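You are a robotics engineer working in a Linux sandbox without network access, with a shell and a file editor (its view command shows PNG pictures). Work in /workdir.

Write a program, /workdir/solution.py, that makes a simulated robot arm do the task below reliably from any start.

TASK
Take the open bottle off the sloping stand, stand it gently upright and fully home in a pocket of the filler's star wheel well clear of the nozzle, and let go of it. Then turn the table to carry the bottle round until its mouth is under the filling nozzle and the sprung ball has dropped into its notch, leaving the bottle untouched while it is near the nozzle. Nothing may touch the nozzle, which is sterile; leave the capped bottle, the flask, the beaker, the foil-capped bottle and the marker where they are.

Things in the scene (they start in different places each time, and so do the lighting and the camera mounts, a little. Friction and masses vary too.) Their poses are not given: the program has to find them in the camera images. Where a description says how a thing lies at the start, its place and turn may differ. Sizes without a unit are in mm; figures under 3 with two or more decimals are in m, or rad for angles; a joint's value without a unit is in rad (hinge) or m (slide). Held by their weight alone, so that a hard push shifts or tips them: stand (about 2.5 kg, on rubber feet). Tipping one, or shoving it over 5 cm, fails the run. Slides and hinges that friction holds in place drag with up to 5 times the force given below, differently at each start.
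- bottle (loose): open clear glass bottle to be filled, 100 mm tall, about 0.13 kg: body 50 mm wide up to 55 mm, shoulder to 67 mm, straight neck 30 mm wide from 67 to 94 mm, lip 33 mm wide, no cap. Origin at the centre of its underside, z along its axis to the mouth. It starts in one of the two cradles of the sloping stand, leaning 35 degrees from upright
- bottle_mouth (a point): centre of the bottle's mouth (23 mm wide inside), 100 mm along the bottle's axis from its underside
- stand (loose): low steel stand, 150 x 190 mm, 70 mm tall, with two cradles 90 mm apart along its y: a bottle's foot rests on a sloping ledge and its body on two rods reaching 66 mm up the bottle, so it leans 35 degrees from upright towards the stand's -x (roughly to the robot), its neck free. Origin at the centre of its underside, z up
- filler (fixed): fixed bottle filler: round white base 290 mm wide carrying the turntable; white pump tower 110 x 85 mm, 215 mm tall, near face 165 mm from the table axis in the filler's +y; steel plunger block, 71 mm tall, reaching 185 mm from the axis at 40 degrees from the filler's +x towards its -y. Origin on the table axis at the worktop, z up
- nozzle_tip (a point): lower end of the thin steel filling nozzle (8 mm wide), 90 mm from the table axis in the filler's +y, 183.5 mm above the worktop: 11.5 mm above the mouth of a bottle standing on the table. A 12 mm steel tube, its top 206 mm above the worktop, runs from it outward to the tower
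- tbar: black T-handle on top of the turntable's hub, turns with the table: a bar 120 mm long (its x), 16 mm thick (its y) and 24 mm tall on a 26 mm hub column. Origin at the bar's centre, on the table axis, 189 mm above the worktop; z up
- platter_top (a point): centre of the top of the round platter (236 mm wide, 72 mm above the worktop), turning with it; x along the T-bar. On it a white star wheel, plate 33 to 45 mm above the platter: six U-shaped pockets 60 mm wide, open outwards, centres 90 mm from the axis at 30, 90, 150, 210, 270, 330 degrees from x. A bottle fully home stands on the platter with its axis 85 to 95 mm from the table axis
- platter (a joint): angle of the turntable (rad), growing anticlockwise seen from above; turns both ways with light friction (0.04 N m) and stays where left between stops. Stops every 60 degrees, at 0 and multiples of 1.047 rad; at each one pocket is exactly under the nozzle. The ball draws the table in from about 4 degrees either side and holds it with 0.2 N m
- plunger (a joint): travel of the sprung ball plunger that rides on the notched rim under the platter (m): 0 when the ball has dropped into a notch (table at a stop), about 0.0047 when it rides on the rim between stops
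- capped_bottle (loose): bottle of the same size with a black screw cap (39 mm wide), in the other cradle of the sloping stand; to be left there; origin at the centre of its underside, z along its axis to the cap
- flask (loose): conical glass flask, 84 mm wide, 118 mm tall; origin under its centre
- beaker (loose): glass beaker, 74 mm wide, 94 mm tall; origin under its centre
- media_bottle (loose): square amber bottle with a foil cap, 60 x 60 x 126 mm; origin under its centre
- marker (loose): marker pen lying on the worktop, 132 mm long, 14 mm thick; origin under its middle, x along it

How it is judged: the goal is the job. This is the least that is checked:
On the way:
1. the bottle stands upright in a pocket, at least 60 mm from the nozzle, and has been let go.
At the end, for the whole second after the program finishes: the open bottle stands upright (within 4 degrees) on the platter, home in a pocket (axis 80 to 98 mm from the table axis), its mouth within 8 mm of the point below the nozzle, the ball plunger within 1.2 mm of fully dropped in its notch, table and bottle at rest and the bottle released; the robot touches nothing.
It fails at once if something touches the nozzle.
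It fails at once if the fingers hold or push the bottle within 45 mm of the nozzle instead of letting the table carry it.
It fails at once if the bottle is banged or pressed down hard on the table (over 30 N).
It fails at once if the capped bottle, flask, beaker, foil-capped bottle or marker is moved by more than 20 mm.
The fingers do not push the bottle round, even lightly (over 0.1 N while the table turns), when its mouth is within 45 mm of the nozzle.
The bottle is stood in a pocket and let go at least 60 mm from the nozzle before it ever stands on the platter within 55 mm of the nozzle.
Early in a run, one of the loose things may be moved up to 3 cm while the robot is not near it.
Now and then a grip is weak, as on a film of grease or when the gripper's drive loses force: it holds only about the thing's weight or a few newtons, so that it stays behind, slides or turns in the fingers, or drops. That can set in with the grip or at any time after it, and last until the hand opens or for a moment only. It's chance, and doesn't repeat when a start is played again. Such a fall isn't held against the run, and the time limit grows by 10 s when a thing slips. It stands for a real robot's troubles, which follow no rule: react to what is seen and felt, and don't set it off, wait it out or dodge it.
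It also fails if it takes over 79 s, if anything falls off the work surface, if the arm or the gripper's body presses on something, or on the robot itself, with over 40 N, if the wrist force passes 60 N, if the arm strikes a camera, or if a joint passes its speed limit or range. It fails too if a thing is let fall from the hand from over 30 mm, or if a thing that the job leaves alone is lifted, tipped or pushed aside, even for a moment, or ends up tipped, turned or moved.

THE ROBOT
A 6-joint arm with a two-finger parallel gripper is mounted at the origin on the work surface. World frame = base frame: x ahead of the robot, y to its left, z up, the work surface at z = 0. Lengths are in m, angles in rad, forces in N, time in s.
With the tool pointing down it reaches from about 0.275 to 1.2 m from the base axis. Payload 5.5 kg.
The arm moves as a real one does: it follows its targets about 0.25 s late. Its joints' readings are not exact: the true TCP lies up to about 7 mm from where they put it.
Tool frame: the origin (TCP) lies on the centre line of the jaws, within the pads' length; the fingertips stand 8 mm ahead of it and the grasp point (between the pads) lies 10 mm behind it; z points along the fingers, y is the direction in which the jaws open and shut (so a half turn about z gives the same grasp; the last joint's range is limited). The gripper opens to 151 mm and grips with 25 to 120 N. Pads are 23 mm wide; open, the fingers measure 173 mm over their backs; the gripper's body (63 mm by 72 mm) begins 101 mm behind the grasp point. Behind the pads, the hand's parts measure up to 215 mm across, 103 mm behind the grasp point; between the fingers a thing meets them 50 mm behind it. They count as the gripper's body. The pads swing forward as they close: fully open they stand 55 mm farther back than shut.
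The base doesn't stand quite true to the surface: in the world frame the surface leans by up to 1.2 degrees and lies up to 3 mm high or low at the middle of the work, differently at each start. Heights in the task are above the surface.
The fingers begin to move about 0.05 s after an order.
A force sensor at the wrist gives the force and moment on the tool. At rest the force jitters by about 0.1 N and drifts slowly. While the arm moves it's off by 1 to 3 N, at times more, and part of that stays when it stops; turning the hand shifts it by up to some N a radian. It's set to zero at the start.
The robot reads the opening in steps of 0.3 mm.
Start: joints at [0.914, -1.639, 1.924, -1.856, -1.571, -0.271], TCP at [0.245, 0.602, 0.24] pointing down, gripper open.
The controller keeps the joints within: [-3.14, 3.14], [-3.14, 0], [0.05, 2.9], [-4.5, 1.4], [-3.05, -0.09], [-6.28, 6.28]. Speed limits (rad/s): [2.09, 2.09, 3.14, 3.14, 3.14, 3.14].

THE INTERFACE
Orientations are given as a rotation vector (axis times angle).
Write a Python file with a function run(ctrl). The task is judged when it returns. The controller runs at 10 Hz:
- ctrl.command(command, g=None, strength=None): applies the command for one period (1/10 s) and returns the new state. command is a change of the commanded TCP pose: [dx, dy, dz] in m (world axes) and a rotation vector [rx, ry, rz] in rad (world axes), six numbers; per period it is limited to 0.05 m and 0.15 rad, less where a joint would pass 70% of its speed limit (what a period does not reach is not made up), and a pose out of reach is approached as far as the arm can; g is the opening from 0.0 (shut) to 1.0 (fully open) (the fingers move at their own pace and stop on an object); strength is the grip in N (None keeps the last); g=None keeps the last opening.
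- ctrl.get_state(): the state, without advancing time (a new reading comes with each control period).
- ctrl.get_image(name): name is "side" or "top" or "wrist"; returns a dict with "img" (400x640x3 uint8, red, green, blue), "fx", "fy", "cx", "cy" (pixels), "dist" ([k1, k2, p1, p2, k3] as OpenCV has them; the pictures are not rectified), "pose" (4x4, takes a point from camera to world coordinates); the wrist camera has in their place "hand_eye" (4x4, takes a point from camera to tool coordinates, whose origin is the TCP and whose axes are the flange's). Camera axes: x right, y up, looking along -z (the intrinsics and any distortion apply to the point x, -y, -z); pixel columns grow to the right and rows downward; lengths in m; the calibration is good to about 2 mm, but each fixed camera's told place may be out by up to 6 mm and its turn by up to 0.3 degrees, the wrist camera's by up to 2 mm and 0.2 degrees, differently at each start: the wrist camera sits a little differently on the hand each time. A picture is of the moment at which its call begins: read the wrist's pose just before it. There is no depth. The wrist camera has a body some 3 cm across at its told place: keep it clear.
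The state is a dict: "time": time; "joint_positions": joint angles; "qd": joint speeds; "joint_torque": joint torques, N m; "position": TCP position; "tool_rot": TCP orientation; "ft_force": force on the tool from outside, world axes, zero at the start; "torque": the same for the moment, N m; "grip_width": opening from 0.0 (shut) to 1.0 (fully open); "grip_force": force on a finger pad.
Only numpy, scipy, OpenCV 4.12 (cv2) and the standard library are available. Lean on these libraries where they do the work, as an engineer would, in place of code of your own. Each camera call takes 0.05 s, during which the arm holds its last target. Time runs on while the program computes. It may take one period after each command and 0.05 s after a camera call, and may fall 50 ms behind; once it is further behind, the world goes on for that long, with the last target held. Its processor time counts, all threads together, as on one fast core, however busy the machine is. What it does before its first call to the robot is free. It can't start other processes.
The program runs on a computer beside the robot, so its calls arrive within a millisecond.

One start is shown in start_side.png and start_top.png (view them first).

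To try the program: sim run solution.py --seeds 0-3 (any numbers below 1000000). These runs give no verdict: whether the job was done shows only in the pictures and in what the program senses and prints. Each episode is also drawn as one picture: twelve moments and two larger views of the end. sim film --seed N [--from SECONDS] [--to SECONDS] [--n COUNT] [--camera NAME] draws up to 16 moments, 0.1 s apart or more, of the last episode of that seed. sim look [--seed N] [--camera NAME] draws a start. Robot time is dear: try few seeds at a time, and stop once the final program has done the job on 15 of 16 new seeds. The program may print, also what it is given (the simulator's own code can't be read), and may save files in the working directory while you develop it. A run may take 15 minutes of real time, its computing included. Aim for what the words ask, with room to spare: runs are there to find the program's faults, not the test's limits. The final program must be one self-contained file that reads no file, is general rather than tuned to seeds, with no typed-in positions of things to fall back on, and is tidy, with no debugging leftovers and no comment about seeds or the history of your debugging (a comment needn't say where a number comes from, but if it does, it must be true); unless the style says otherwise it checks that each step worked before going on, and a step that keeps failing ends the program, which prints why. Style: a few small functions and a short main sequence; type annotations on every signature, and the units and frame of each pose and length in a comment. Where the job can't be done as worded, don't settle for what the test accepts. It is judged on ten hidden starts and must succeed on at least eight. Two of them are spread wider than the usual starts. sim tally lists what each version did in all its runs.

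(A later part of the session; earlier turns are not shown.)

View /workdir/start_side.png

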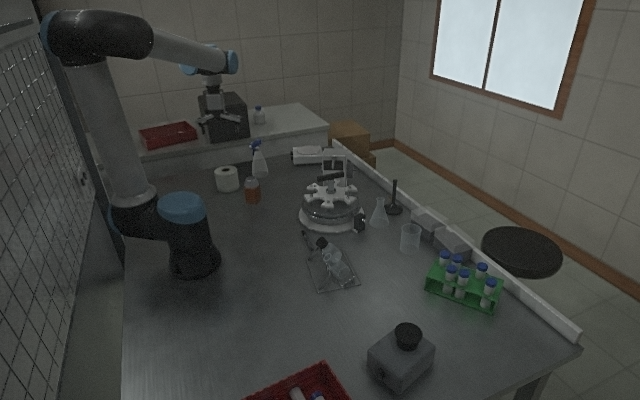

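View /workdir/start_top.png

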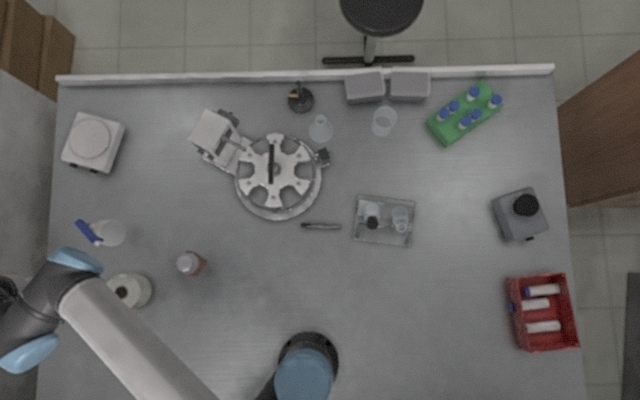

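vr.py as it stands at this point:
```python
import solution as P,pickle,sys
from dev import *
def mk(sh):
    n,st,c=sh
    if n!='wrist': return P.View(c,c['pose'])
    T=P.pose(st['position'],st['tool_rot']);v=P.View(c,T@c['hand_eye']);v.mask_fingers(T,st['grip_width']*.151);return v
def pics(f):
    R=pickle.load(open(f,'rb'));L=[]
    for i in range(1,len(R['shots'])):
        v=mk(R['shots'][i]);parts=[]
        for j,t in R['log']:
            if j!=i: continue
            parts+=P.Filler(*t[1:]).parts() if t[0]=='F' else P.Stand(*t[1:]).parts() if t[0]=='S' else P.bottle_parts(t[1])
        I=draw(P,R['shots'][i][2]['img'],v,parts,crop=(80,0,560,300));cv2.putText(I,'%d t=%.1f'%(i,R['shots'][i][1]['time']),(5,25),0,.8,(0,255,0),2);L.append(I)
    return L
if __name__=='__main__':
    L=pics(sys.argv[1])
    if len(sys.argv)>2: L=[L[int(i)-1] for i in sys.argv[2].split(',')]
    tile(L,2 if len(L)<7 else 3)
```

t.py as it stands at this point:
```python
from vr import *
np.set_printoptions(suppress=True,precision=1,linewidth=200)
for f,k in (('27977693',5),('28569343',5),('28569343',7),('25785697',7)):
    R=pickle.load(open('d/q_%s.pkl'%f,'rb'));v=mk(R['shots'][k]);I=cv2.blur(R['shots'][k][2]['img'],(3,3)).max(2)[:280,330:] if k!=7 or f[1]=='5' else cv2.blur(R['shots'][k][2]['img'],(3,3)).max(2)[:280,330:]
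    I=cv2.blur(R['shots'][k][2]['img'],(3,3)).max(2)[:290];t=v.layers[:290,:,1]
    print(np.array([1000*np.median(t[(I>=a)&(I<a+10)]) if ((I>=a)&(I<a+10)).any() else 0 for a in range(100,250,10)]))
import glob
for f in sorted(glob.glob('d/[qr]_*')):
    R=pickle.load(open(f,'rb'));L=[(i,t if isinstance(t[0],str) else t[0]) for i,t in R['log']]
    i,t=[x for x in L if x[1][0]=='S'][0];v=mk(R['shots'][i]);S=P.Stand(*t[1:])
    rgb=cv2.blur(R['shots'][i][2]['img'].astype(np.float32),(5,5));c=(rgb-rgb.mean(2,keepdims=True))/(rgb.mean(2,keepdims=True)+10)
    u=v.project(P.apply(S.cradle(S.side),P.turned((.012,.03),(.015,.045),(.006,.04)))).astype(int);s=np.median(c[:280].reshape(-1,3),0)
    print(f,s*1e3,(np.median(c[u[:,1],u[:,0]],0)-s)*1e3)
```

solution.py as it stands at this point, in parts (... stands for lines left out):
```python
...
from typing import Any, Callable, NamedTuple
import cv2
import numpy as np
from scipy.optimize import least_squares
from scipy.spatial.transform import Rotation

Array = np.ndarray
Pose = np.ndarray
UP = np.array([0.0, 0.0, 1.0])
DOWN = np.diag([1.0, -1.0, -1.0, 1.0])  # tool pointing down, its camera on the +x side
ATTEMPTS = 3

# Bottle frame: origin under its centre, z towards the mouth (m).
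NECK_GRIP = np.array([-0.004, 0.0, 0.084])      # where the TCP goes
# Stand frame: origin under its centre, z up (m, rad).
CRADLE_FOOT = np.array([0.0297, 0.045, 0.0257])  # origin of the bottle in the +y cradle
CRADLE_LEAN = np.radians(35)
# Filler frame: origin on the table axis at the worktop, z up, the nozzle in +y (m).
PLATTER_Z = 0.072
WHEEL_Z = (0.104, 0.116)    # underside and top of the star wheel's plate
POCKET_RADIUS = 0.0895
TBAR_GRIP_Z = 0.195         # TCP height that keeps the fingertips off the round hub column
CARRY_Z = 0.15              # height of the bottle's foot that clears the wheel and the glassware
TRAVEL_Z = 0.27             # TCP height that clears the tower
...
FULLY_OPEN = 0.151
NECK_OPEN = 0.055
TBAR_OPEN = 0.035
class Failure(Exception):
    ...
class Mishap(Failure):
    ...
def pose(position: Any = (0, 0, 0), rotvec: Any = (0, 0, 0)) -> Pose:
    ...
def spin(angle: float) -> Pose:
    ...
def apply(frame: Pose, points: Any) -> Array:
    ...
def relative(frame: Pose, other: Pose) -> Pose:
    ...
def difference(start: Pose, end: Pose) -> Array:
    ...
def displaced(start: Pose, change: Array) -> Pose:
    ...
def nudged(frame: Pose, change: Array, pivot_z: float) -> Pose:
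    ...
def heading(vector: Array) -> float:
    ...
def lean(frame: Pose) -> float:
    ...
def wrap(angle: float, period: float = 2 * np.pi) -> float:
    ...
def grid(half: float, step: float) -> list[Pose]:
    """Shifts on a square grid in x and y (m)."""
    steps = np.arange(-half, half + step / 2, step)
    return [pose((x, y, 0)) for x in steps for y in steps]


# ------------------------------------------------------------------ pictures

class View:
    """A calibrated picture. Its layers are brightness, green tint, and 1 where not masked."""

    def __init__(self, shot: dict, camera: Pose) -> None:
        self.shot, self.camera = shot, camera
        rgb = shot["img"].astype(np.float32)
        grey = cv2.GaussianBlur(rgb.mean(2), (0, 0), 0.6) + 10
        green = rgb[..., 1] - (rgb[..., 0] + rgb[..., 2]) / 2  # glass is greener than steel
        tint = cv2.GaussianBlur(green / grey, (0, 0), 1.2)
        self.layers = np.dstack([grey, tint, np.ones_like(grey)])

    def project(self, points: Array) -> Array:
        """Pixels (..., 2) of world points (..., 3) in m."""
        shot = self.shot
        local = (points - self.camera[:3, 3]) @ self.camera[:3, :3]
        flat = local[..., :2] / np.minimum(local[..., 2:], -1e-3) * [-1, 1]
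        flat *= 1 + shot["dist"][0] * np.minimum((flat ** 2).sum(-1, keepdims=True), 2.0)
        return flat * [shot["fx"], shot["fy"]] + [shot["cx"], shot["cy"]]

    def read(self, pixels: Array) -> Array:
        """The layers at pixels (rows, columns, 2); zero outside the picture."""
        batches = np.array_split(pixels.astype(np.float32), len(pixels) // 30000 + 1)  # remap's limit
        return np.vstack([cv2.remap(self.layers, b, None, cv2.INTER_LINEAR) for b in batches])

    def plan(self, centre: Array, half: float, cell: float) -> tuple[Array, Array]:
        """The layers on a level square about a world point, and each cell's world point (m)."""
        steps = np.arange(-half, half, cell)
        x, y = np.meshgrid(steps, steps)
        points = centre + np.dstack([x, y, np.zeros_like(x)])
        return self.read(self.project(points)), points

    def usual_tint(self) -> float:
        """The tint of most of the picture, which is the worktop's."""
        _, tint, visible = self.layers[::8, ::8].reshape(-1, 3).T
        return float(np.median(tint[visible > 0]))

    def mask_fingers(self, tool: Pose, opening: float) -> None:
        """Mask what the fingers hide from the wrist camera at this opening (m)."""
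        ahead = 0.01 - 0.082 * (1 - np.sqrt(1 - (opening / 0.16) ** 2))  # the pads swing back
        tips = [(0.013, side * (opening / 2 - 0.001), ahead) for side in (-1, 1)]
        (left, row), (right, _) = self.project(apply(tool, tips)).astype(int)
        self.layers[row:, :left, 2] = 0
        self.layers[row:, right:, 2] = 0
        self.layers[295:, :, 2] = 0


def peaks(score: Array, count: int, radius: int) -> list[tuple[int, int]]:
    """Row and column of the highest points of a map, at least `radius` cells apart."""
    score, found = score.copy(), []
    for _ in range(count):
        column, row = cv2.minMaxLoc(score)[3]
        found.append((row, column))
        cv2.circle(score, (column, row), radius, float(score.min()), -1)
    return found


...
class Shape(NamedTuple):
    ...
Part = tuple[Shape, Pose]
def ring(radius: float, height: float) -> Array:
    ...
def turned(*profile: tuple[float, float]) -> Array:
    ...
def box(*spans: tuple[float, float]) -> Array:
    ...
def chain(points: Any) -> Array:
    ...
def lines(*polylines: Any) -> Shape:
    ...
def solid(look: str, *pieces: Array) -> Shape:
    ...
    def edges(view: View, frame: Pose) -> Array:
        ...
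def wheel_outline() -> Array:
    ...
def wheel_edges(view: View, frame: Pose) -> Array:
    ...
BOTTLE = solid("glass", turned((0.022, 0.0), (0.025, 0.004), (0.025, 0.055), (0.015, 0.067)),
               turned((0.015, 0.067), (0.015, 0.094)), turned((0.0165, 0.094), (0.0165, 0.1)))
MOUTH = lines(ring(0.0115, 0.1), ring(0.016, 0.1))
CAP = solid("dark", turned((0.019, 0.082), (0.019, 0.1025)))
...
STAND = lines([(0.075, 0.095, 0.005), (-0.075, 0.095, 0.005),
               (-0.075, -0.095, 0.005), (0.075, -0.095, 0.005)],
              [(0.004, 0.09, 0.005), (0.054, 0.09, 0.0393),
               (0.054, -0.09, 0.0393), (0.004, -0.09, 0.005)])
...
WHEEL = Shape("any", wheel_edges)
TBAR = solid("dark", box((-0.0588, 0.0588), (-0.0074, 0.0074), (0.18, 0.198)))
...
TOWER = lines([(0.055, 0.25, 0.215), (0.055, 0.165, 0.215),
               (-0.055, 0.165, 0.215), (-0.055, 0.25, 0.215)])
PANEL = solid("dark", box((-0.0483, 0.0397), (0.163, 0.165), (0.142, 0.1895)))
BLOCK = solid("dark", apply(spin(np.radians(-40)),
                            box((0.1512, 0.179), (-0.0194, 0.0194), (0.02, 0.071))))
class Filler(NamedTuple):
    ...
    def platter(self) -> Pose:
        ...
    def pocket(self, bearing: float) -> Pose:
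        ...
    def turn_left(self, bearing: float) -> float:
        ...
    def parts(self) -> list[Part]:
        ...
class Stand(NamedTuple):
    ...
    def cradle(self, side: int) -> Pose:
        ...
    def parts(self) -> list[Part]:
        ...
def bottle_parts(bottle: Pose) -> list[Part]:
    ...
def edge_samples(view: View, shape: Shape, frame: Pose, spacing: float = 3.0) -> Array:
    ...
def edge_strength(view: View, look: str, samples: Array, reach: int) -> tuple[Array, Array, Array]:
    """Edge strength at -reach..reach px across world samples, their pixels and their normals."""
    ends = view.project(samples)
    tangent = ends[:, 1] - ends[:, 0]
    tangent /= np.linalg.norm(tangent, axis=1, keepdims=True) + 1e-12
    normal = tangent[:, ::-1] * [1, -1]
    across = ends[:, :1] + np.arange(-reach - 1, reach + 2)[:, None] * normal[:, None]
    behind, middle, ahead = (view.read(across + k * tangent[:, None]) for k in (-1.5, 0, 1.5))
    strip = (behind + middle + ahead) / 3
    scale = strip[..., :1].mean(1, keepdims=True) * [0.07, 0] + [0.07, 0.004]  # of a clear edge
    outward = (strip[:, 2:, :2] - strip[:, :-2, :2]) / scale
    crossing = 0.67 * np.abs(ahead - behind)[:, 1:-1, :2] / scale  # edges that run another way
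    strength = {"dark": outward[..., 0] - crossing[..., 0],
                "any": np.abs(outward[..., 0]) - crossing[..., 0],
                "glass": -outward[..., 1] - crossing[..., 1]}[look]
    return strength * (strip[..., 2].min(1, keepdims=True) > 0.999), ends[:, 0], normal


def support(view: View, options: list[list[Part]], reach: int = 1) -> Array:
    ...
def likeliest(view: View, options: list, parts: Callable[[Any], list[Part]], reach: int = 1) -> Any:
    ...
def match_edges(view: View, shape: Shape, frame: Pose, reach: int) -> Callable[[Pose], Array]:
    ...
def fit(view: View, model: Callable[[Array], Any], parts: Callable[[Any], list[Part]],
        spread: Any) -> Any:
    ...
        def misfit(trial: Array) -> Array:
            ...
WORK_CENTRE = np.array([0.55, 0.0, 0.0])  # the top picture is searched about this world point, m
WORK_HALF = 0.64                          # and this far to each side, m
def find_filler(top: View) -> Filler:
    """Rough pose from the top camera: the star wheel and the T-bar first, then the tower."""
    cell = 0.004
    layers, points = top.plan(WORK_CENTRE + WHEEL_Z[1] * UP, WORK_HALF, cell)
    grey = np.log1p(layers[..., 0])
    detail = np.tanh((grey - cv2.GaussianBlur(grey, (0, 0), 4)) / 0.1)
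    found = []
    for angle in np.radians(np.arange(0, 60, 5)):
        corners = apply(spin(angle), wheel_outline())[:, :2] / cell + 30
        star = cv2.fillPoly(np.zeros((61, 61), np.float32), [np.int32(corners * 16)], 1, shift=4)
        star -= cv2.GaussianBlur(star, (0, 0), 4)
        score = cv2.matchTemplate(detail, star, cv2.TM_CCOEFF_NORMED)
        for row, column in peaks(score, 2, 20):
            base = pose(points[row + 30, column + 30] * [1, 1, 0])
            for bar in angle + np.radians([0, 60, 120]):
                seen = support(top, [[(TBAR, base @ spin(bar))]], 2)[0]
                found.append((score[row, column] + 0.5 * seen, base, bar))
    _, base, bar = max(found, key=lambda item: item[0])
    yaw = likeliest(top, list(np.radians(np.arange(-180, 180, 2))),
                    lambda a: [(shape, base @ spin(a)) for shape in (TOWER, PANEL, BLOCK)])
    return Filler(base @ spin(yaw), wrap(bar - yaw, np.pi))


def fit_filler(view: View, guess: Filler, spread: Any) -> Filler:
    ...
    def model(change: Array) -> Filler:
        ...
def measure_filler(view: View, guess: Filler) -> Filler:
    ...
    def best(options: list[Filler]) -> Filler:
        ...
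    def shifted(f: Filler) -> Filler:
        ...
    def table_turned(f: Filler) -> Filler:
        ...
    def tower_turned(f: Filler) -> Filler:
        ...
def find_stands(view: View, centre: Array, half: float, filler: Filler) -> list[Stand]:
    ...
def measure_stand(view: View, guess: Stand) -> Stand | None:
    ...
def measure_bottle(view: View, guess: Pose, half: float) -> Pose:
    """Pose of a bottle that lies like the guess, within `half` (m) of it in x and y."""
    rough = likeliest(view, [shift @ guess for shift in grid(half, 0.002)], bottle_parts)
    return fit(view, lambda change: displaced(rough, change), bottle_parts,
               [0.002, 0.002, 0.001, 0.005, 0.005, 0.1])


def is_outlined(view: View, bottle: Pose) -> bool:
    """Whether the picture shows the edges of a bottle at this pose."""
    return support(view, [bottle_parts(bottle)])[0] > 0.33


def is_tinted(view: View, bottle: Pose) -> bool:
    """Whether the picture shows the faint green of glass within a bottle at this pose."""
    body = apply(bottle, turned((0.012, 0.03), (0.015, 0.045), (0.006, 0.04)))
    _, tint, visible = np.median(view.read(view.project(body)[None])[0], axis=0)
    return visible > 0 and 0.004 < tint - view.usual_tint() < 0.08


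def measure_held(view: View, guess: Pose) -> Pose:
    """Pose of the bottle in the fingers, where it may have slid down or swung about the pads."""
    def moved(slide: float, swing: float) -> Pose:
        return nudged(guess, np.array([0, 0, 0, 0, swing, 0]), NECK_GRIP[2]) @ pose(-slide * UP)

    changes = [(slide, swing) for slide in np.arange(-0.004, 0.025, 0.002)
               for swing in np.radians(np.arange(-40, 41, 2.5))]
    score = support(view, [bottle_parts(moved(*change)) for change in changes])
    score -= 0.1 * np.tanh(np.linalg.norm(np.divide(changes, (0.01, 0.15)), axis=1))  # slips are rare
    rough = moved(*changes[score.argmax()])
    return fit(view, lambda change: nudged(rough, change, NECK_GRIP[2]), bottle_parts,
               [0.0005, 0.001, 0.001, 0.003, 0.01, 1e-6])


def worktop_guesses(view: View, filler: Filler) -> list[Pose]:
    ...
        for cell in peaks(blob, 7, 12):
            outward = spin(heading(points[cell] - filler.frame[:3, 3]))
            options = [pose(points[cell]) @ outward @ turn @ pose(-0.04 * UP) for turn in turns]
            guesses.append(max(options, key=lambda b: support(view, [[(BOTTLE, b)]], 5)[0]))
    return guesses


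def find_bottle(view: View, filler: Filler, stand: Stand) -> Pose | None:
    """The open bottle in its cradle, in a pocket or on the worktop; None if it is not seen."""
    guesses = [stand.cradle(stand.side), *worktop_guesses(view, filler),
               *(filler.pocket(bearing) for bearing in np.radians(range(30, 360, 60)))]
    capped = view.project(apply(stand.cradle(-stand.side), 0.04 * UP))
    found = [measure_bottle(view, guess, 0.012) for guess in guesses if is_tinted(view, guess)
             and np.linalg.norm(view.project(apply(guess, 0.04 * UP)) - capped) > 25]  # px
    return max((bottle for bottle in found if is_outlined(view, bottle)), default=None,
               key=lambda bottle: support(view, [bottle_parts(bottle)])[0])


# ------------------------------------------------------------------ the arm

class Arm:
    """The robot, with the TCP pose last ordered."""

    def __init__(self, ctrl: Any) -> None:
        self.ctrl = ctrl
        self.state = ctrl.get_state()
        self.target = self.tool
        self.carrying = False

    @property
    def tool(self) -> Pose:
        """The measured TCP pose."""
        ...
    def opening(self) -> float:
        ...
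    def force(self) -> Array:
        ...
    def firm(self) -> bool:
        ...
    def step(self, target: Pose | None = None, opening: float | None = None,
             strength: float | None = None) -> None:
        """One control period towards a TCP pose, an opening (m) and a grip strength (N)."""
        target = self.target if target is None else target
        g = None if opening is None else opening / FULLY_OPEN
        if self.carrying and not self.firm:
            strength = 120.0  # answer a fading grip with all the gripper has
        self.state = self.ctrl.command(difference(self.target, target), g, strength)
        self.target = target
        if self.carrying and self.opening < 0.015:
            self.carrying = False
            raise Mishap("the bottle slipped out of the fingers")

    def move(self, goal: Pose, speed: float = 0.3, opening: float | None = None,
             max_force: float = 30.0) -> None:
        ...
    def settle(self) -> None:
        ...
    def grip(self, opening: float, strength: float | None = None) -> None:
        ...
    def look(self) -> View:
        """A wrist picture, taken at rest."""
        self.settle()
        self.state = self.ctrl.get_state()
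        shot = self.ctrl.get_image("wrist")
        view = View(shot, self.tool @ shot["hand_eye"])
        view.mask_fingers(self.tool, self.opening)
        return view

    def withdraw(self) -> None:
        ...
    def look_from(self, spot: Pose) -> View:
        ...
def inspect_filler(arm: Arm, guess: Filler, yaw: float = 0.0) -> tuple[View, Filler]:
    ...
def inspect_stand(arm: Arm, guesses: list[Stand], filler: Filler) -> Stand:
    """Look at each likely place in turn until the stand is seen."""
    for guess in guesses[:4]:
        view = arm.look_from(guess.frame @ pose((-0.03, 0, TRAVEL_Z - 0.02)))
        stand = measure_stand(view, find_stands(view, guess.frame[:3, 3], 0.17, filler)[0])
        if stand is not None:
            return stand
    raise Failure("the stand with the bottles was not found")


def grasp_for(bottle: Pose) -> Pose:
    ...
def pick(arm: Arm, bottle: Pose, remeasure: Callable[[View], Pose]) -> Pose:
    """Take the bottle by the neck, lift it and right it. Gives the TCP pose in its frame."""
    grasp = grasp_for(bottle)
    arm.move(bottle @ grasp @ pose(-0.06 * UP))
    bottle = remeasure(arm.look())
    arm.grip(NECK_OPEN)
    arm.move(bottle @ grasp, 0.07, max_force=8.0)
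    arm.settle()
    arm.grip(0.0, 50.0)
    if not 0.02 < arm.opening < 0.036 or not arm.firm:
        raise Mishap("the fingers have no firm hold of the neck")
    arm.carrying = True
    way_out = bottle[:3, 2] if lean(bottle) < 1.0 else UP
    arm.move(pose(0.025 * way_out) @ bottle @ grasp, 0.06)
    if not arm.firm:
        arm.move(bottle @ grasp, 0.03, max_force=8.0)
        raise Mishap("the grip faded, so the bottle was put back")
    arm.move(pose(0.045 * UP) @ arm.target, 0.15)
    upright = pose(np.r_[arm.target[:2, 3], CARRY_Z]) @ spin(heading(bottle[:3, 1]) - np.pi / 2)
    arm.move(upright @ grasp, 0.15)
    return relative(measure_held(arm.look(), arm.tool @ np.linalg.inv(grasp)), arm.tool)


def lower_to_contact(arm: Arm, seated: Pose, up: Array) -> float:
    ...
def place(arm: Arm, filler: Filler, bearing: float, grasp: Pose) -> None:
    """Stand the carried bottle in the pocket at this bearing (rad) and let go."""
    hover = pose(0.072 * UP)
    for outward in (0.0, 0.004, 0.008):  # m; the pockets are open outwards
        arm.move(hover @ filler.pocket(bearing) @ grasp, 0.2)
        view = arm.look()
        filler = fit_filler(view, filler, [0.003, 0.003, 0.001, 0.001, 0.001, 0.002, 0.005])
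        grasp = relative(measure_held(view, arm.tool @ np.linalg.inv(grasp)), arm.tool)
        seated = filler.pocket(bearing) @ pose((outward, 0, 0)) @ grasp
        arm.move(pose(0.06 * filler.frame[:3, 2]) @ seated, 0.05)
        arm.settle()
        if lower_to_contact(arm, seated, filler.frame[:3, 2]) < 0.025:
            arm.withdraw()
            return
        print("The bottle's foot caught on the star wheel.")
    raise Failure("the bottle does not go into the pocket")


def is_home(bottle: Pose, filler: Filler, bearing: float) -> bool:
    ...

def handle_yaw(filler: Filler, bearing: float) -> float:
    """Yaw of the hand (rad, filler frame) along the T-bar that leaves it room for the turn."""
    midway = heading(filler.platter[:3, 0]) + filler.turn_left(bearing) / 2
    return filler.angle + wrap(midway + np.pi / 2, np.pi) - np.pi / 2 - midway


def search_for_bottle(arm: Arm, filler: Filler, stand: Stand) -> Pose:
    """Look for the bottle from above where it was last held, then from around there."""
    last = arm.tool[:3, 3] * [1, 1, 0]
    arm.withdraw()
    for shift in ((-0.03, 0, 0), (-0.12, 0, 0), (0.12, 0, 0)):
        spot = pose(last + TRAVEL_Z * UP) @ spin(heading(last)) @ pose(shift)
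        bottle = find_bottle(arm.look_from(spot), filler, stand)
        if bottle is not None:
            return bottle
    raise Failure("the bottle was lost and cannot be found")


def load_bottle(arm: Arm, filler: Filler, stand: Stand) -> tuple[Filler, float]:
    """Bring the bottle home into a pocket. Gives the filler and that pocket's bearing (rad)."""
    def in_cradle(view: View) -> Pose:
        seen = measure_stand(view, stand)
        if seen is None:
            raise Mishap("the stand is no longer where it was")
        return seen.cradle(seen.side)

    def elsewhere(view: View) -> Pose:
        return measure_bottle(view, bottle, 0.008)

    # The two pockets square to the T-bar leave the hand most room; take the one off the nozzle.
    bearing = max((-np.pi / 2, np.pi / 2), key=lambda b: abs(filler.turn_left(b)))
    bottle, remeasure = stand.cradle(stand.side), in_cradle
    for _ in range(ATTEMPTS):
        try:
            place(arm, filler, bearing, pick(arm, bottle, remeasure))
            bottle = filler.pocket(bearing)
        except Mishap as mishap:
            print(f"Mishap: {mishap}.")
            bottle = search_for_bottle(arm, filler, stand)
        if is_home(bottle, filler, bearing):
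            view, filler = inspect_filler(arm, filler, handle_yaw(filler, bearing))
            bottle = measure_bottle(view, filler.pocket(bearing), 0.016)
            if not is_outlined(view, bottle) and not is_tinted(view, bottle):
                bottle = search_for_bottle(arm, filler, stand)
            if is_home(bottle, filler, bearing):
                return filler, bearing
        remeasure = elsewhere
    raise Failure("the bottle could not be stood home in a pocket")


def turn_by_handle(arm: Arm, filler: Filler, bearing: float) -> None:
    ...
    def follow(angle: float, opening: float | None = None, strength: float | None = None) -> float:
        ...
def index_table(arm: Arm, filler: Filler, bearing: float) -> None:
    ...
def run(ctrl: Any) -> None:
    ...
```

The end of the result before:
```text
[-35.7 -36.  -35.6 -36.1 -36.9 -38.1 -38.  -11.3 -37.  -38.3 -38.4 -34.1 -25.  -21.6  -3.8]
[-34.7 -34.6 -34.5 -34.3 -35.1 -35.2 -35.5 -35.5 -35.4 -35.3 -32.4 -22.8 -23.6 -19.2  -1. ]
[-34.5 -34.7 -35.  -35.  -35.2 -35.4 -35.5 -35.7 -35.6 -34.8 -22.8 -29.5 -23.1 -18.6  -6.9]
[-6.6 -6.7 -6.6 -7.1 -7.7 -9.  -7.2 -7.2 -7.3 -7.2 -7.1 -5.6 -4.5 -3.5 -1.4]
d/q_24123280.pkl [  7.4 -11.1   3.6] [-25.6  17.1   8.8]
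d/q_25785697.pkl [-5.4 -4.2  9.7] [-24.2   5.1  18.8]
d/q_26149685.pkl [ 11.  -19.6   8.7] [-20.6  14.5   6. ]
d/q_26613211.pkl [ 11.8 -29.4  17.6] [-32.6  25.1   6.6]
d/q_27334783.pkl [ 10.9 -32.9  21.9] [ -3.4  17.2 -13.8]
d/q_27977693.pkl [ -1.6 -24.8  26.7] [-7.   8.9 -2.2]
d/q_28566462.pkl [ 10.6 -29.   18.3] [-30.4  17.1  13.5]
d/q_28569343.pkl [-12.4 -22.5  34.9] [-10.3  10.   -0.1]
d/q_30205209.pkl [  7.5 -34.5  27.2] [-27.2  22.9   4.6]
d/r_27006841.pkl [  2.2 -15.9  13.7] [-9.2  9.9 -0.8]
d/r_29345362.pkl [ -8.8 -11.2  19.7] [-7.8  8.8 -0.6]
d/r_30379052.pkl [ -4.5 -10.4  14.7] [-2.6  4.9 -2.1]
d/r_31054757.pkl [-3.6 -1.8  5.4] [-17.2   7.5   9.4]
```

```bash
cd /workdir; python3 - <<'E'
s=open('solution.py').read()
def cut(a,b,new):
    global s
    i=s.index(a);j=s.index(b,i);s=s[:i]+new+s[j:]
def rep(a,b):
    global s
    assert a in s,a
    s=s.replace(a,b)
cut('class View:','    def project(','''class View:
    """A calibrated picture. Its layers are brightness, tint towards a hue, and 1 where unmasked.

    Glass hardly shows in brightness, but its colour differs a little from the steel's.
    """

    def __init__(self, shot: dict, camera: Pose, hue: Array = GREEN) -> None:
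        self.shot, self.camera = shot, camera
        rgb = shot["img"].astype(np.float32)
        grey = cv2.GaussianBlur(rgb @ np.float32([1, 1, 1]) / 3, (0, 0), 0.6) + 10
        self.colour = cv2.GaussianBlur(rgb / (rgb @ np.float32([1, 1, 1]) / 3 + 1)[..., None],
                                       (0, 0), 1.2)
        self.colour -= np.median(self.colour[:240:8, ::8], axis=(0, 1))  # the worktop's
        unclipped = np.clip((205 - grey) / 15, 0, 1)  # glare has no true colour
        self.layers = np.dstack([grey, self.colour @ np.float32(hue) * unclipped,
                                 np.ones_like(grey)])

''')
cut("    def usual_tint","    def mask_fingers",'''    def colour_in(self, bottle: Pose) -> Array:
        """Red, green and blue within a bottle's body, less the worktop's, for unit brightness."""
        body = apply(bottle, turned((0.012, 0.03), (0.015, 0.045), (0.006, 0.04)))
        pixels = self.project(body)[None].astype(np.float32)
        return np.median(cv2.remap(self.colour, pixels, None, cv2.INTER_LINEAR)[0], axis=0)

''')
rep("ATTEMPTS = 3\n","GREEN = np.array([-0.5, 1.0, -0.5]) / np.sqrt(1.5)  # hue of glass until it has been seen\nATTEMPTS = 3\n")
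rep("[0.07, 0.004]","[0.07, 0.0035]")
cut("def is_outlined(","def measure_held",'''def outlined(view: View, bottle: Pose) -> float:
    """How well the picture shows a bottle's silhouette at this pose (about 0 to 1)."""
    return support(view, [[(BOTTLE, bottle)]])[0]


def is_glass(view: View, bottle: Pose, glass: Array) -> bool:
    """Whether a bottle at this pose has about the colour that glass was seen to have."""
    return 0.4 < view.colour_in(bottle) @ glass / (glass @ glass) < 3.0


''')
cut("def measure_held","# ------------------------------------------------------------------ the arm",'''def measure_held(view: View, guess: Pose, max_swing: float) -> Pose:
    """Pose of the bottle in the fingers, where it may have slid down or swung (rad) about the
    pads. The guess stands if the glass does not show."""
    def moved(slide: float, swing: float) -> Pose:
        return nudged(guess, np.array([0, 0, 0, 0, swing, 0]), NECK_GRIP[2]) @ pose(-slide * UP)

    changes = [(slide, swing) for slide in np.arange(-0.004, 0.025, 0.002)
               for swing in np.linspace(-max_swing, max_swing, 2 * round(max_swing / 0.045) + 1)]
    score = support(view, [bottle_parts(moved(*change)) for change in changes])
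    unlikely = 0.1 * np.tanh(np.linalg.norm(np.divide(changes, (0.01, 0.15)), axis=1))
    rough = moved(*changes[(score - unlikely).argmax()])
    bottle = fit(view, lambda change: nudged(rough, change, NECK_GRIP[2]), bottle_parts,
                 [0.0005, 0.001, 0.001, 0.003, 0.01, 1e-6])
    return bottle if outlined(view, bottle) > 0.2 else guess


def worktop_guesses(view: View, filler: Filler) -> list[Pose]:
    """A lying and a standing bottle for each bottle-shaped patch of glass on the worktop."""
    cell, eye = 0.004, view.camera[:3, 3]
    below = apply(filler.frame, relative(filler.frame, view.camera)[:3, 3] * [1, 1, 0])
    layers, points = view.plan(below + 0.025 * UP, 0.5, cell)
    tint = np.clip(layers[..., 1], -0.005, 0.04) * layers[..., 2]
    side = np.array([(-0.025, 0), (-0.025, 0.057), (-0.015, 0.067), (-0.015, 0.1)])
    outline = np.insert(np.vstack([side, side[::-1] * [-1, 1]]), 0, 0, axis=1)
    lying = [spin(a) @ pose((0.045, 0, 0), (0, -np.pi / 2, 0)) for a in np.radians(range(0, 360, 10))]
    scores = np.array([cv2.matchTemplate(tint, silhouette(apply(bottle, outline), cell, 17),
                                         cv2.TM_CCOEFF_NORMED) for bottle in lying])
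    scores[:, cv2.blur(tint, (7, 7))[17:-17, 17:-17] < 0.002] = 0
    guesses = []
    for row, column in peaks(scores.max(0), 5, 12):
        middle = points[row + 17, column + 17]
        guesses.append(pose(middle) @ lying[scores[:, row, column].argmax()])
        foot = middle + (eye - middle) * 0.02 / (eye - middle)[2] - 0.045 * UP
        guesses.append(pose(foot) @ spin(heading(foot - filler.frame[:3, 3])))
    return guesses


def find_bottle(view: View, filler: Filler, stand: Stand, glass: Array) -> Pose | None:
    """The open bottle in its cradle or on the worktop; None if it is not seen."""
    capped = view.project(apply(stand.cradle(-stand.side), 0.04 * UP))
    found = [measure_bottle(view, guess, 0.008)
             for guess in [stand.cradle(stand.side), *worktop_guesses(view, filler)]
             if is_glass(view, guess, glass) and support(view, [[(BOTTLE, guess)]], 5)[0] > 0.4
             and np.linalg.norm(view.project(apply(guess, 0.04 * UP)) - capped) > 25]  # px
    best = max(found, key=lambda bottle: outlined(view, bottle), default=None)
    return best if best is not None and outlined(view, best) > 0.45 else None


''')
cut("        corners = apply(spin(angle), wheel_outline())","        star -= cv2","        star = silhouette(apply(spin(angle), wheel_outline()), cell, 30)\n")
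rep("def peaks(",'''def silhouette(outline: Array, cell: float, half: int) -> Array:
    """An outline (m) filled in on a plan of `cell` (m), `half` cells to each side of the origin."""
    corners = np.int32(16 * (outline[:, :2] / cell + half))
    return cv2.fillPoly(np.zeros((2 * half + 1,) * 2, np.float32), [corners], 1, shift=4)


def peaks(''')
rep("        self.carrying = False\n\n    @property\n    def tool","        self.carrying = False\n        self.glass = 0.01 * GREEN  # how glass differs from the worktop to the wrist camera\n\n    @property\n    def tool")
rep('View(shot, self.tool @ shot["hand_eye"])','View(shot, self.tool @ shot["hand_eye"], self.glass / np.linalg.norm(self.glass))')
rep("        if stand is not None:\n            return stand","        if stand is not None:\n            arm.glass = view.colour_in(stand.cradle(stand.side)) + 0.001 * GREEN\n            return stand")
rep('"""Look at each likely place in turn until the stand is seen."""','"""Look at each likely place in turn until the stand is seen; note the colour of its glass."""')
rep("measure_held(arm.look(), arm.tool @ np.linalg.inv(grasp))","measure_held(arm.look(), arm.tool @ np.linalg.inv(grasp), 1.0)")
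rep("measure_held(view, arm.tool @ np.linalg.inv(grasp))","measure_held(view, arm.tool @ np.linalg.inv(grasp), 0.0)")
rep('''    arm.move(bottle @ grasp @ pose(-0.06 * UP))
''','''    standoff = bottle @ grasp @ pose(-0.06 * UP)
    arm.move(pose((arm.target - standoff)[2, 3] * UP) @ standoff)
    arm.move(standoff, 0.15, max_force=10.0)
''')
cut("def search_for_bottle(","def load_bottle",'''def has_room(bottle: Pose, filler: Filler, stand: Stand) -> bool:
    """Whether the hand can take a bottle from the worktop clear of the filler and the stand."""
    fingers = box((-0.012, 0.012), (-0.04, 0.04), (-0.04, 0.008))  # tool frame, m
    knuckles = box((-0.03, 0.03), (-0.11, 0.11), (-0.17, -0.1))
    hand = apply(bottle @ grasp_for(bottle), np.vstack([fingers, knuckles]))
    x, y, z = apply(np.linalg.inv(filler.frame), hand).T
    on_table = (np.hypot(x, y) < 0.15) & (z < 0.13)
    on_tower = (np.abs(x) < 0.1) & (np.abs(y - 0.1) < 0.18) & (z < 0.23)
    on_stand = (np.abs(apply(np.linalg.inv(stand.frame), hand)) < (0.08, 0.1, 0.11)).all(1)
    return not (on_table | on_tower | on_stand).any()


def search_for_bottle(arm: Arm, filler: Filler, stand: Stand, bearing: float) -> Pose:
    """Look for the bottle from above where the hand is, then from nearer and farther out."""
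    last = arm.tool[:3, 3]
    arm.withdraw()
    for outward in (0.0, -0.2, 0.15):  # m
        radius = max(np.linalg.norm(last[:2]) + outward, 0.35)
        view = arm.look_from(spin(heading(last)) @ pose((radius, 0, TRAVEL_Z + 0.08)))
        if is_glass(view, filler.pocket(bearing), arm.glass):
            return filler.pocket(bearing)
        bottle = find_bottle(view, filler, stand, arm.glass)
        if bottle is None:
            continue
        if 0.3 < lean(bottle) < 1.0 or has_room(bottle, filler, stand):
            return bottle
        raise Failure("the bottle fell where the hand has no room to take it")
    raise Failure("the bottle was lost and cannot be found")


''')
s=s.replace("search_for_bottle(arm, filler, stand)","search_for_bottle(arm, filler, stand, bearing)")
rep("if not is_outlined(view, bottle) and not is_tinted(view, bottle):","if support(view, [bottle_parts(bottle)])[0] < 0.3 and not is_glass(view, bottle, arm.glass):")
open('solution.py','w').write(s)
E
cat > t.py <<'E'
from vr import *
import glob,time
np.set_printoptions(suppress=True,precision=2,linewidth=200)
def mk2(sh,g):
    n,st,c=sh;T=P.pose(st['position'],st['tool_rot']);v=P.View(c,T@c['hand_eye'],g/np.linalg.norm(g));v.mask_fingers(T,st['grip_width']*.151);return v
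for f in sorted(glob.glob('d/[qr]_*')):
    R=pickle.load(open(f,'rb'));L=[(i,t if isinstance(t[0],str) else t[0]) for i,t in R['log']]
    i,t=[x for x in L if x[1][0]=='S'][0];t0=time.time();v=mk(R['shots'][i]);t0=time.time()-t0;S=P.Stand(*t[1:]);g=v.colour_in(S.cradle(S.side))+.001*P.GREEN
    F=P.Filler(*L[0][1][1:]);print(f,g*1e3,P.outlined(v,S.cradle(S.side)),P.outlined(mk2(R['shots'][i],g),S.cradle(S.side)),round(t0,3))
    for k in range(1,len(R['shots'])):
        if R['shots'][k][1]['grip_width']<.9: continue
        v=mk2(R['shots'][k],g);t0=time.time();B=P.find_bottle(v,F,S,g)
        print('   ',k,'pocket %.2f'%(v.colour_in(F.pocket(-np.pi/2))@g/(g@g)),None if B is None else (show(B),round(float(P.outlined(v,B)),2),P.has_room(B,F,S)),round(time.time()-t0,2))
E
python3 t.py
```

```text
d/q_24123280.pkl [-27.94  18.14   8.26] 0.8223647035163623 0.9164758241703228 0.024
    1 pocket 0.01 None 0.2
    2 pocket 0.00 ('[ 508.7 -316.7   27.5] [-16.66 -33.99   0.6 ]', 0.91, False) 0.27
    3 pocket 0.00 ('[ 508.8 -316.6   27.6] [-16.25 -33.91   0.54]', 0.95, False) 0.27
    6 pocket 0.81 ('[551.3 172.8  14.6] [-86.51   0.22  -0.31]', 0.67, False) 0.28
    7 pocket -0.09 ('[589.4 380.4  14.9] [64.62 -0.09 -0.02]', 0.73, False) 0.3
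d/q_25785697.pkl [-29.28   3.47  18.6 ] 0.1133363076408567 0.8849606899802528 0.014
    1 pocket 0.11 None 0.07
    2 pocket 0.03 ('[ 652.  -168.5   38.1] [  5.48 -36.07  -1.15]', 0.88, False) 0.41
    3 pocket 0.00 ('[ 651.  -168.2   37.1] [  5.83 -36.1   -1.19]', 0.9, False) 0.28
    6 pocket 0.60 ('[568.6 109.3  10.2] [-111.79    0.22    0.01]', 0.58, False) 0.19
    7 pocket 0.42 ('[590.9 114.7   8.3] [-93.61   0.27  -0.04]', 0.58, False) 0.13
    8 pocket 0.00 None 0.08
d/q_26149685.pkl [-24.51  13.72   3.66] 0.7978446948556309 0.8577621450197591 0.012
    1 pocket 0.10 None 0.14
    2 pocket 0.00 ('[ 517.2 -455.1   25.5] [-17.16 -35.68  -0.48]', 0.86, False) 0.47
    3 pocket 0.00 ('[ 517.2 -455.5   23.8] [-16.76 -35.56  -0.57]', 0.88, False) 0.3
    6 pocket 1.01 ('[475.7  70.4  30.9] [-58.84 -89.85 178.15]', 0.59, False) 0.31
    7 pocket -0.22 ('[525.1 243.    8.3] [65.2   0.05 -0.01]', 0.46, False) 0.2
d/q_26613211.pkl [-37.53  25.99   5.62] 0.9632002588697804 0.9750541949204006 0.011
    1 pocket -0.02 None 0.06
    2 pocket 0.00 ('[ 479.9 -451.1   27.9] [-31.   -36.03   1.07]', 0.97, False) 0.32
    3 pocket 0.00 ('[ 478.9 -451.6   26. ] [-30.83 -36.06   0.99]', 0.96, False) 0.27
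    4 pocket 0.00 ('[ 479.1 -451.1   27.7] [-30.95 -36.36   1.08]', 0.97, False) 0.25
    5 pocket 0.00 ('[ 479.1 -451.3   26.4] [-30.44 -36.     1.01]', 0.96, False) 0.26
    8 pocket 0.89 ('[622.3  34.1   5.6] [-78.85   0.11  -0.15]', 0.63, False) 0.2
    9 pocket -0.04 None 0.2
d/q_27334783.pkl [ -5.08  16.28 -16.24] 0.8720150105240093 0.8773388020961754 0.013
    1 pocket -0.18 ('[372.2 245.8  32.3] [-23.8  -89.97 179.91]', 0.49, False) 0.53
    2 pocket 0.00 ('[ 626.2 -324.9   26.4] [ 12.12 -35.95  -0.76]', 0.87, False) 0.37
    3 pocket 0.00 ('[ 626.3 -325.6   24.1] [ 12.18 -35.55  -0.89]', 0.96, False) 0.26
    6 pocket 0.81 ('[636.7 332.6  32.3] [152.75 -89.86 179.8 ]', 0.49, False) 0.32
    7 pocket -0.11 None 0.57
d/q_27977693.pkl [-10.28   8.61  -3.62] 0.6608685573244374 0.5665068579978055 0.011
    1 pocket -0.04 None 0.13
    2 pocket 0.00 ('[ 497.7 -324.    31.9] [-18.53 -35.72  -0.68]', 0.57, False) 0.2
    3 pocket 0.00 ('[ 498.3 -325.    30.8] [-19.47 -35.13  -0.66]', 0.65, False) 0.25
    5 pocket 0.04 ('[ 624.1 -134.    29.3] [   0.71  -89.89 -179.  ]', 0.56, True) 0.11
d/q_28566462.pkl [-33.22  18.96  13.76] 0.9221371694893036 0.9448466523599695 0.011
    1 pocket 0.04 ('[683.4 318.5   7.8] [61.24  0.16  0.4 ]', 0.75, False) 0.24
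    2 pocket -0.11 ('[ 511.8 -278.    32.6] [-27.55 -34.17   0.44]', 0.94, False) 0.29
    3 pocket 0.00 ('[ 511.2 -278.6   31.9] [-27.89 -33.78   0.41]', 0.98, False) 0.2
    6 pocket 1.19 ('[574.1  27.9  10.4] [-57.24   0.13  -0.22]', 0.69, False) 0.2
    7 pocket 0.02 ('[549.4 218.8   8.7] [79.08  0.35 -0.27]', 0.67, False) 0.32
d/q_28569343.pkl [-12.95  10.79  -1.15] 0.8411735422999446 0.7327918620849829 0.016
    1 pocket 0.06 None 0.06
    2 pocket 0.00 ('[ 669.3 -144.1   28.8] [ 11.24 -35.17   0.02]', 0.73, False) 0.39
    3 pocket 0.00 ('[ 669.3 -143.5   27.6] [ 11.9  -34.45   0.01]', 0.79, False) 0.25
    5 pocket 0.07 ('[436.7 -91.2  30.4] [-117.35  -89.97  171.  ]', 0.67, True) 0.26
    6 pocket 0.00 ('[439.9 -90.2  31.4] [-148.22  -89.97 -157.47]', 0.79, True) 0.2
    7 pocket 0.16 ('[418.4 -93.3  30.4] [-66.52 -89.99 134.71]', 0.66, True) 0.19
    8 pocket 0.00 ('[417.9 -96.5  29.6] [ 61.36 -89.88   6.56]', 0.8, True) 0.23
d/q_30205209.pkl [-29.22  25.13   4.24] 0.9224116438320574 0.9144791926576296 0.011
    1 pocket 0.01 None 0.06
    2 pocket -0.03 ('[ 572.8 -162.5   31.2] [ -3.2  -34.64  -0.37]', 0.91, False) 0.24
    3 pocket -0.02 ('[ 573.3 -162.4   31.7] [ -3.33 -34.72  -0.36]', 0.93, False) 0.24
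    6 pocket 0.91 ('[501.8  35.7  31.5] [-130.21  -89.99 -110.79]', 0.5, False) 0.31
    7 pocket 0.08 ('[554.8 205.5   6.4] [58.31  0.36 -0.32]', 0.48, False) 0.19
d/r_27006841.pkl [-11.54  10.44  -1.61] 0.6925747798397267 0.6113700823591753 0.009
    1 pocket 0.01 None 0.17
    2 pocket 0.01 ('[ 508.9 -329.8   31.2] [  2.78 -35.48   0.76]', 0.61, False) 0.26
    3 pocket 0.00 ('[ 508.  -331.1   29.7] [  2.57 -35.27   0.8 ]', 0.72, False) 0.25
    7 pocket 0.88 ('[528.  -75.    3.6] [-77.93  -0.06   0.26]', 0.57, False) 0.21
    8 pocket -0.01 ('[574.4  89.8   6.4] [45.06 -0.19 -0.02]', 0.51, False) 0.32
d/r_29345362.pkl [-8.51 10.21 -1.28] 0.6027296482431553 0.5363874790337111 0.012
    1 pocket 0.09 None 0.08
    2 pocket 0.00 ('[ 573.8 -399.2   28.2] [-36.37 -34.5   -1.06]', 0.54, False) 0.23
    3 pocket 0.00 ('[ 574.5 -399.2   29.8] [-36.24 -34.49  -1.06]', 0.6, False) 0.13
    7 pocket 1.06 None 0.18
    8 pocket 0.38 None 0.17
d/r_30379052.pkl [-5.56  4.57 -3.76] 0.3675951198419337 0.21821380311634317 0.012
    1 pocket 0.03 None 0.06
    2 pocket 0.00 None 0.08
    3 pocket 0.00 None 0.09
    7 pocket 0.90 None 0.19
    8 pocket -1.16 None 0.05
d/r_31054757.pkl [-21.21   5.37   6.75] 0.34312132927243927 0.6700088794175288 0.011
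    1 pocket 0.07 None 0.07
    2 pocket 0.00 ('[ 581.  -412.3   29.9] [ -4.92 -34.92   0.11]', 0.67, False) 0.31
    3 pocket 0.00 ('[ 580.8 -413.1   29.5] [ -5.92 -34.81   0.07]', 0.76, False) 0.27
    7 pocket 0.85 ('[558.8 174.1   8.8] [-96.24   0.18  -0.24]', 0.64, False) 0.2
    8 pocket -0.01 None 0.06
```

```bash
cd /workdir; python3 - <<'E'
s=open('solution.py').read()
def cut(a,b,new):
    global s
    i=s.index(a);j=s.index(b,i);s=s[:i]+new+s[j:]
def rep(a,b):
    global s
    assert a in s,a
    s=s.replace(a,b)
cut('class View:','    def project(','''class View:
    """A calibrated picture. Its layers are brightness, tint, and 1 where it is not masked.

    Glass hardly shows in brightness, but its colour differs a little from the worktop's. The tint
    measures that difference: 0 on the worktop, about 1 on glass.
    """

    def __init__(self, shot: dict, camera: Pose, glass: Array = GLASS_GUESS) -> None:
        self.shot, self.camera, self.glass = shot, camera, glass
        rgb = shot["img"].astype(np.float32)
        grey = rgb @ np.full(3, 1 / 3, np.float32)
        self.colour = cv2.GaussianBlur((rgb + 5) / (grey + 5)[..., None], (0, 0), 1.2)
        self.colour -= np.median(self.colour[:240:8, ::8], axis=(0, 1))
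        grey = cv2.GaussianBlur(grey, (0, 0), 0.6) + 10
        unclipped = np.clip((205 - grey) / 15, 0, 1)  # glare has no true colour
        tint = self.colour @ np.float32(glass / (glass @ glass)) * unclipped
        self.layers = np.dstack([grey, tint, np.ones_like(grey)])

''')
cut("GREEN = np","ATTEMPTS","GLASS_GUESS = np.array([-0.012, 0.012, 0.0])  # colour of glass less the worktop's, until seen\n")
rep("[0.07, 0.0035]","[0.07, 0.2]")
rep("self.glass = 0.01 * GREEN  # how glass differs from the worktop to the wrist camera","self.glass = GLASS_GUESS")
rep("self.glass / np.linalg.norm(self.glass))","self.glass)")
rep("+ 0.001 * GREEN","+ 0.1 * GLASS_GUESS")
rep("def is_glass(view: View, bottle: Pose, glass: Array)","def is_glass(view: View, bottle: Pose)")
rep("view.colour_in(bottle) @ glass / (glass @ glass)","view.colour_in(bottle) @ view.glass / (view.glass @ view.glass)")
rep("is_glass(view, guess, glass)","is_glass(view, guess)")
rep("stand: Stand, glass: Array) -> Pose | None","stand: Stand) -> Pose | None")
s=s.replace(", arm.glass)",")")
cut("    tint = np.clip(layers[..., 1], -0.005","    side = np",'''    x, y, _ = np.moveaxis(apply(np.linalg.inv(filler.frame), points), 2, 0)
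    beside_filler = (np.hypot(x, y) > 0.15) & ((np.abs(x) > 0.1) | (np.abs(y - 0.2) > 0.15))
    tint = np.clip(layers[..., 1], -0.3, 2.0) * layers[..., 2] * beside_filler
''')
rep("17:-17] < 0.002]","17:-17] < 0.2]")
open('solution.py','w').write(s)
s=open('t.py').read()
s=s.replace("g/np.linalg.norm(g)","g").replace(".001*P.GREEN",".1*P.GLASS_GUESS").replace("F,S,g)","F,S)")
s=s.replace("        print('   ',k,","        if B is None or P.lean(B)>1 or P.lean(B)<.3 or P.outlined(v,B)<.7: print('   ',k,")
open('t.py','w').write(s)
E
python3 t.py
```

```text
d/q_24123280.pkl [-27.55  18.7    9.  ] 0.9089943852088799 0.7408101841487169 0.018
    1 pocket 0.01 None 0.08
    6 pocket 0.78 None 0.07
    7 pocket -0.09 None 0.07
d/q_25785697.pkl [-26.87   6.42  20.02] 0.694987514065997 0.6662706541366361 0.011
    1 pocket 0.11 None 0.07
    2 pocket 0.00 ('[ 652.2 -168.6   37.5] [  5.26 -36.16  -1.16]', 0.66, False) 0.38
    3 pocket 0.00 ('[ 651.  -168.2   36.9] [  5.84 -36.09  -1.19]', 0.69, False) 0.26
    6 pocket 0.56 None 0.07
    7 pocket 0.41 None 0.07
    8 pocket 0.00 None 0.06
d/q_26149685.pkl [-22.67  16.45   6.56] 0.8615788211282223 0.7072967424742442 0.012
    1 pocket 0.05 None 0.06
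    6 pocket 0.97 None 0.08
    7 pocket -0.21 None 0.08
d/q_26613211.pkl [-35.14  27.6    6.94] 0.975789906029603 0.815844389009298 0.011
    1 pocket -0.01 None 0.08
    8 pocket 0.88 None 0.08
    9 pocket -0.04 None 0.07
d/q_27334783.pkl [ -4.66  18.89 -14.32] 0.7959678044674693 0.8215015701499904 0.013
    1 pocket -0.08 None 0.14
    6 pocket 0.83 None 0.09
    7 pocket -0.04 None 0.09
d/q_27977693.pkl [-8.41 10.29 -2.2 ] 0.4895370214673152 0.6680403649607412 0.013
    1 pocket -0.08 None 0.07
    2 pocket 0.00 ('[ 497.7 -324.    31.6] [-18.41 -35.69  -0.69]', 0.67, False) 0.25
    5 pocket -0.03 ('[ 624.4 -134.3   28.8] [   1.21  -89.83 -179.46]', 0.66, True) 0.14
d/q_28566462.pkl [-32.81  18.99  14.  ] 0.9448831357331013 0.8402165464390925 0.01
    1 pocket 0.04 None 0.08
    6 pocket 1.17 None 0.08
    7 pocket 0.02 None 0.08
d/q_28569343.pkl [-12.04  11.85  -0.05] 0.7453255511195938 0.745996392126242 0.012
    1 pocket 0.05 None 0.07
    5 pocket -0.03 ('[436.6 -91.2  30.4] [-118.61  -89.97  172.31]', 0.68, True) 0.2
    6 pocket 0.00 ('[439.8 -90.2  31.3] [-152.06  -89.97 -153.63]', 0.8, True) 0.2
    7 pocket 0.03 ('[418.3 -93.3  30.3] [-54.26 -90.   122.47]', 0.66, True) 0.18
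    8 pocket 0.00 ('[417.9 -96.5  29.5] [ 61.92 -89.88   5.99]', 0.81, True) 0.21
d/q_30205209.pkl [-29.31  24.97   4.33] 0.9203066569118161 0.738858100468237 0.011
    1 pocket 0.00 None 0.08
    6 pocket 0.89 None 0.08
    7 pocket 0.07 None 0.08
d/r_27006841.pkl [-10.67  11.51  -0.55] 0.60963435281727 0.6534031967405294 0.01
    1 pocket 0.00 None 0.08
    2 pocket -0.01 ('[ 508.9 -329.9   31.2] [  2.85 -35.48   0.76]', 0.65, False) 0.25
    7 pocket 0.86 None 0.08
    8 pocket -0.02 None 0.08
d/r_29345362.pkl [-9.06 10.33 -0.66] 0.4993816428790694 0.5899397371765922 0.011
    1 pocket 0.07 None 0.08
    2 pocket 0.00 ('[ 573.8 -399.2   28.3] [-36.36 -34.52  -1.06]', 0.6, False) 0.26
    3 pocket 0.00 ('[ 574.5 -399.2   29.9] [-36.27 -34.5   -1.05]', 0.67, False) 0.27
    7 pocket 1.00 None 0.08
    8 pocket 0.23 None 0.08
d/r_30379052.pkl [-3.81  6.2  -2.12] 0.10196450426824352 0.5270274646117238 0.012
    1 pocket -0.08 None 0.07
    2 pocket 0.00 ('[ 474.9 -391.2   32.6] [-21.69 -35.    -0.87]', 0.52, False) 0.25
    3 pocket 0.00 ('[ 474.1 -391.7   33.2] [-21.6  -34.89  -0.89]', 0.67, False) 0.27
    7 pocket 0.76 None 0.2
    8 pocket -1.14 None 0.07
d/r_31054757.pkl [-19.6    8.93   9.76] 0.6052934158865714 0.5922635180099709 0.012
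    1 pocket 0.04 None 0.08
    2 pocket 0.00 ('[ 581.  -412.5   29.8] [ -5.31 -34.91   0.1 ]', 0.59, False) 0.33
    3 pocket 0.00 ('[ 580.9 -413.2   29.2] [ -6.29 -34.79   0.08]', 0.66, False) 0.27
    7 pocket 0.75 None 0.08
    8 pocket -0.01 None 0.08
```

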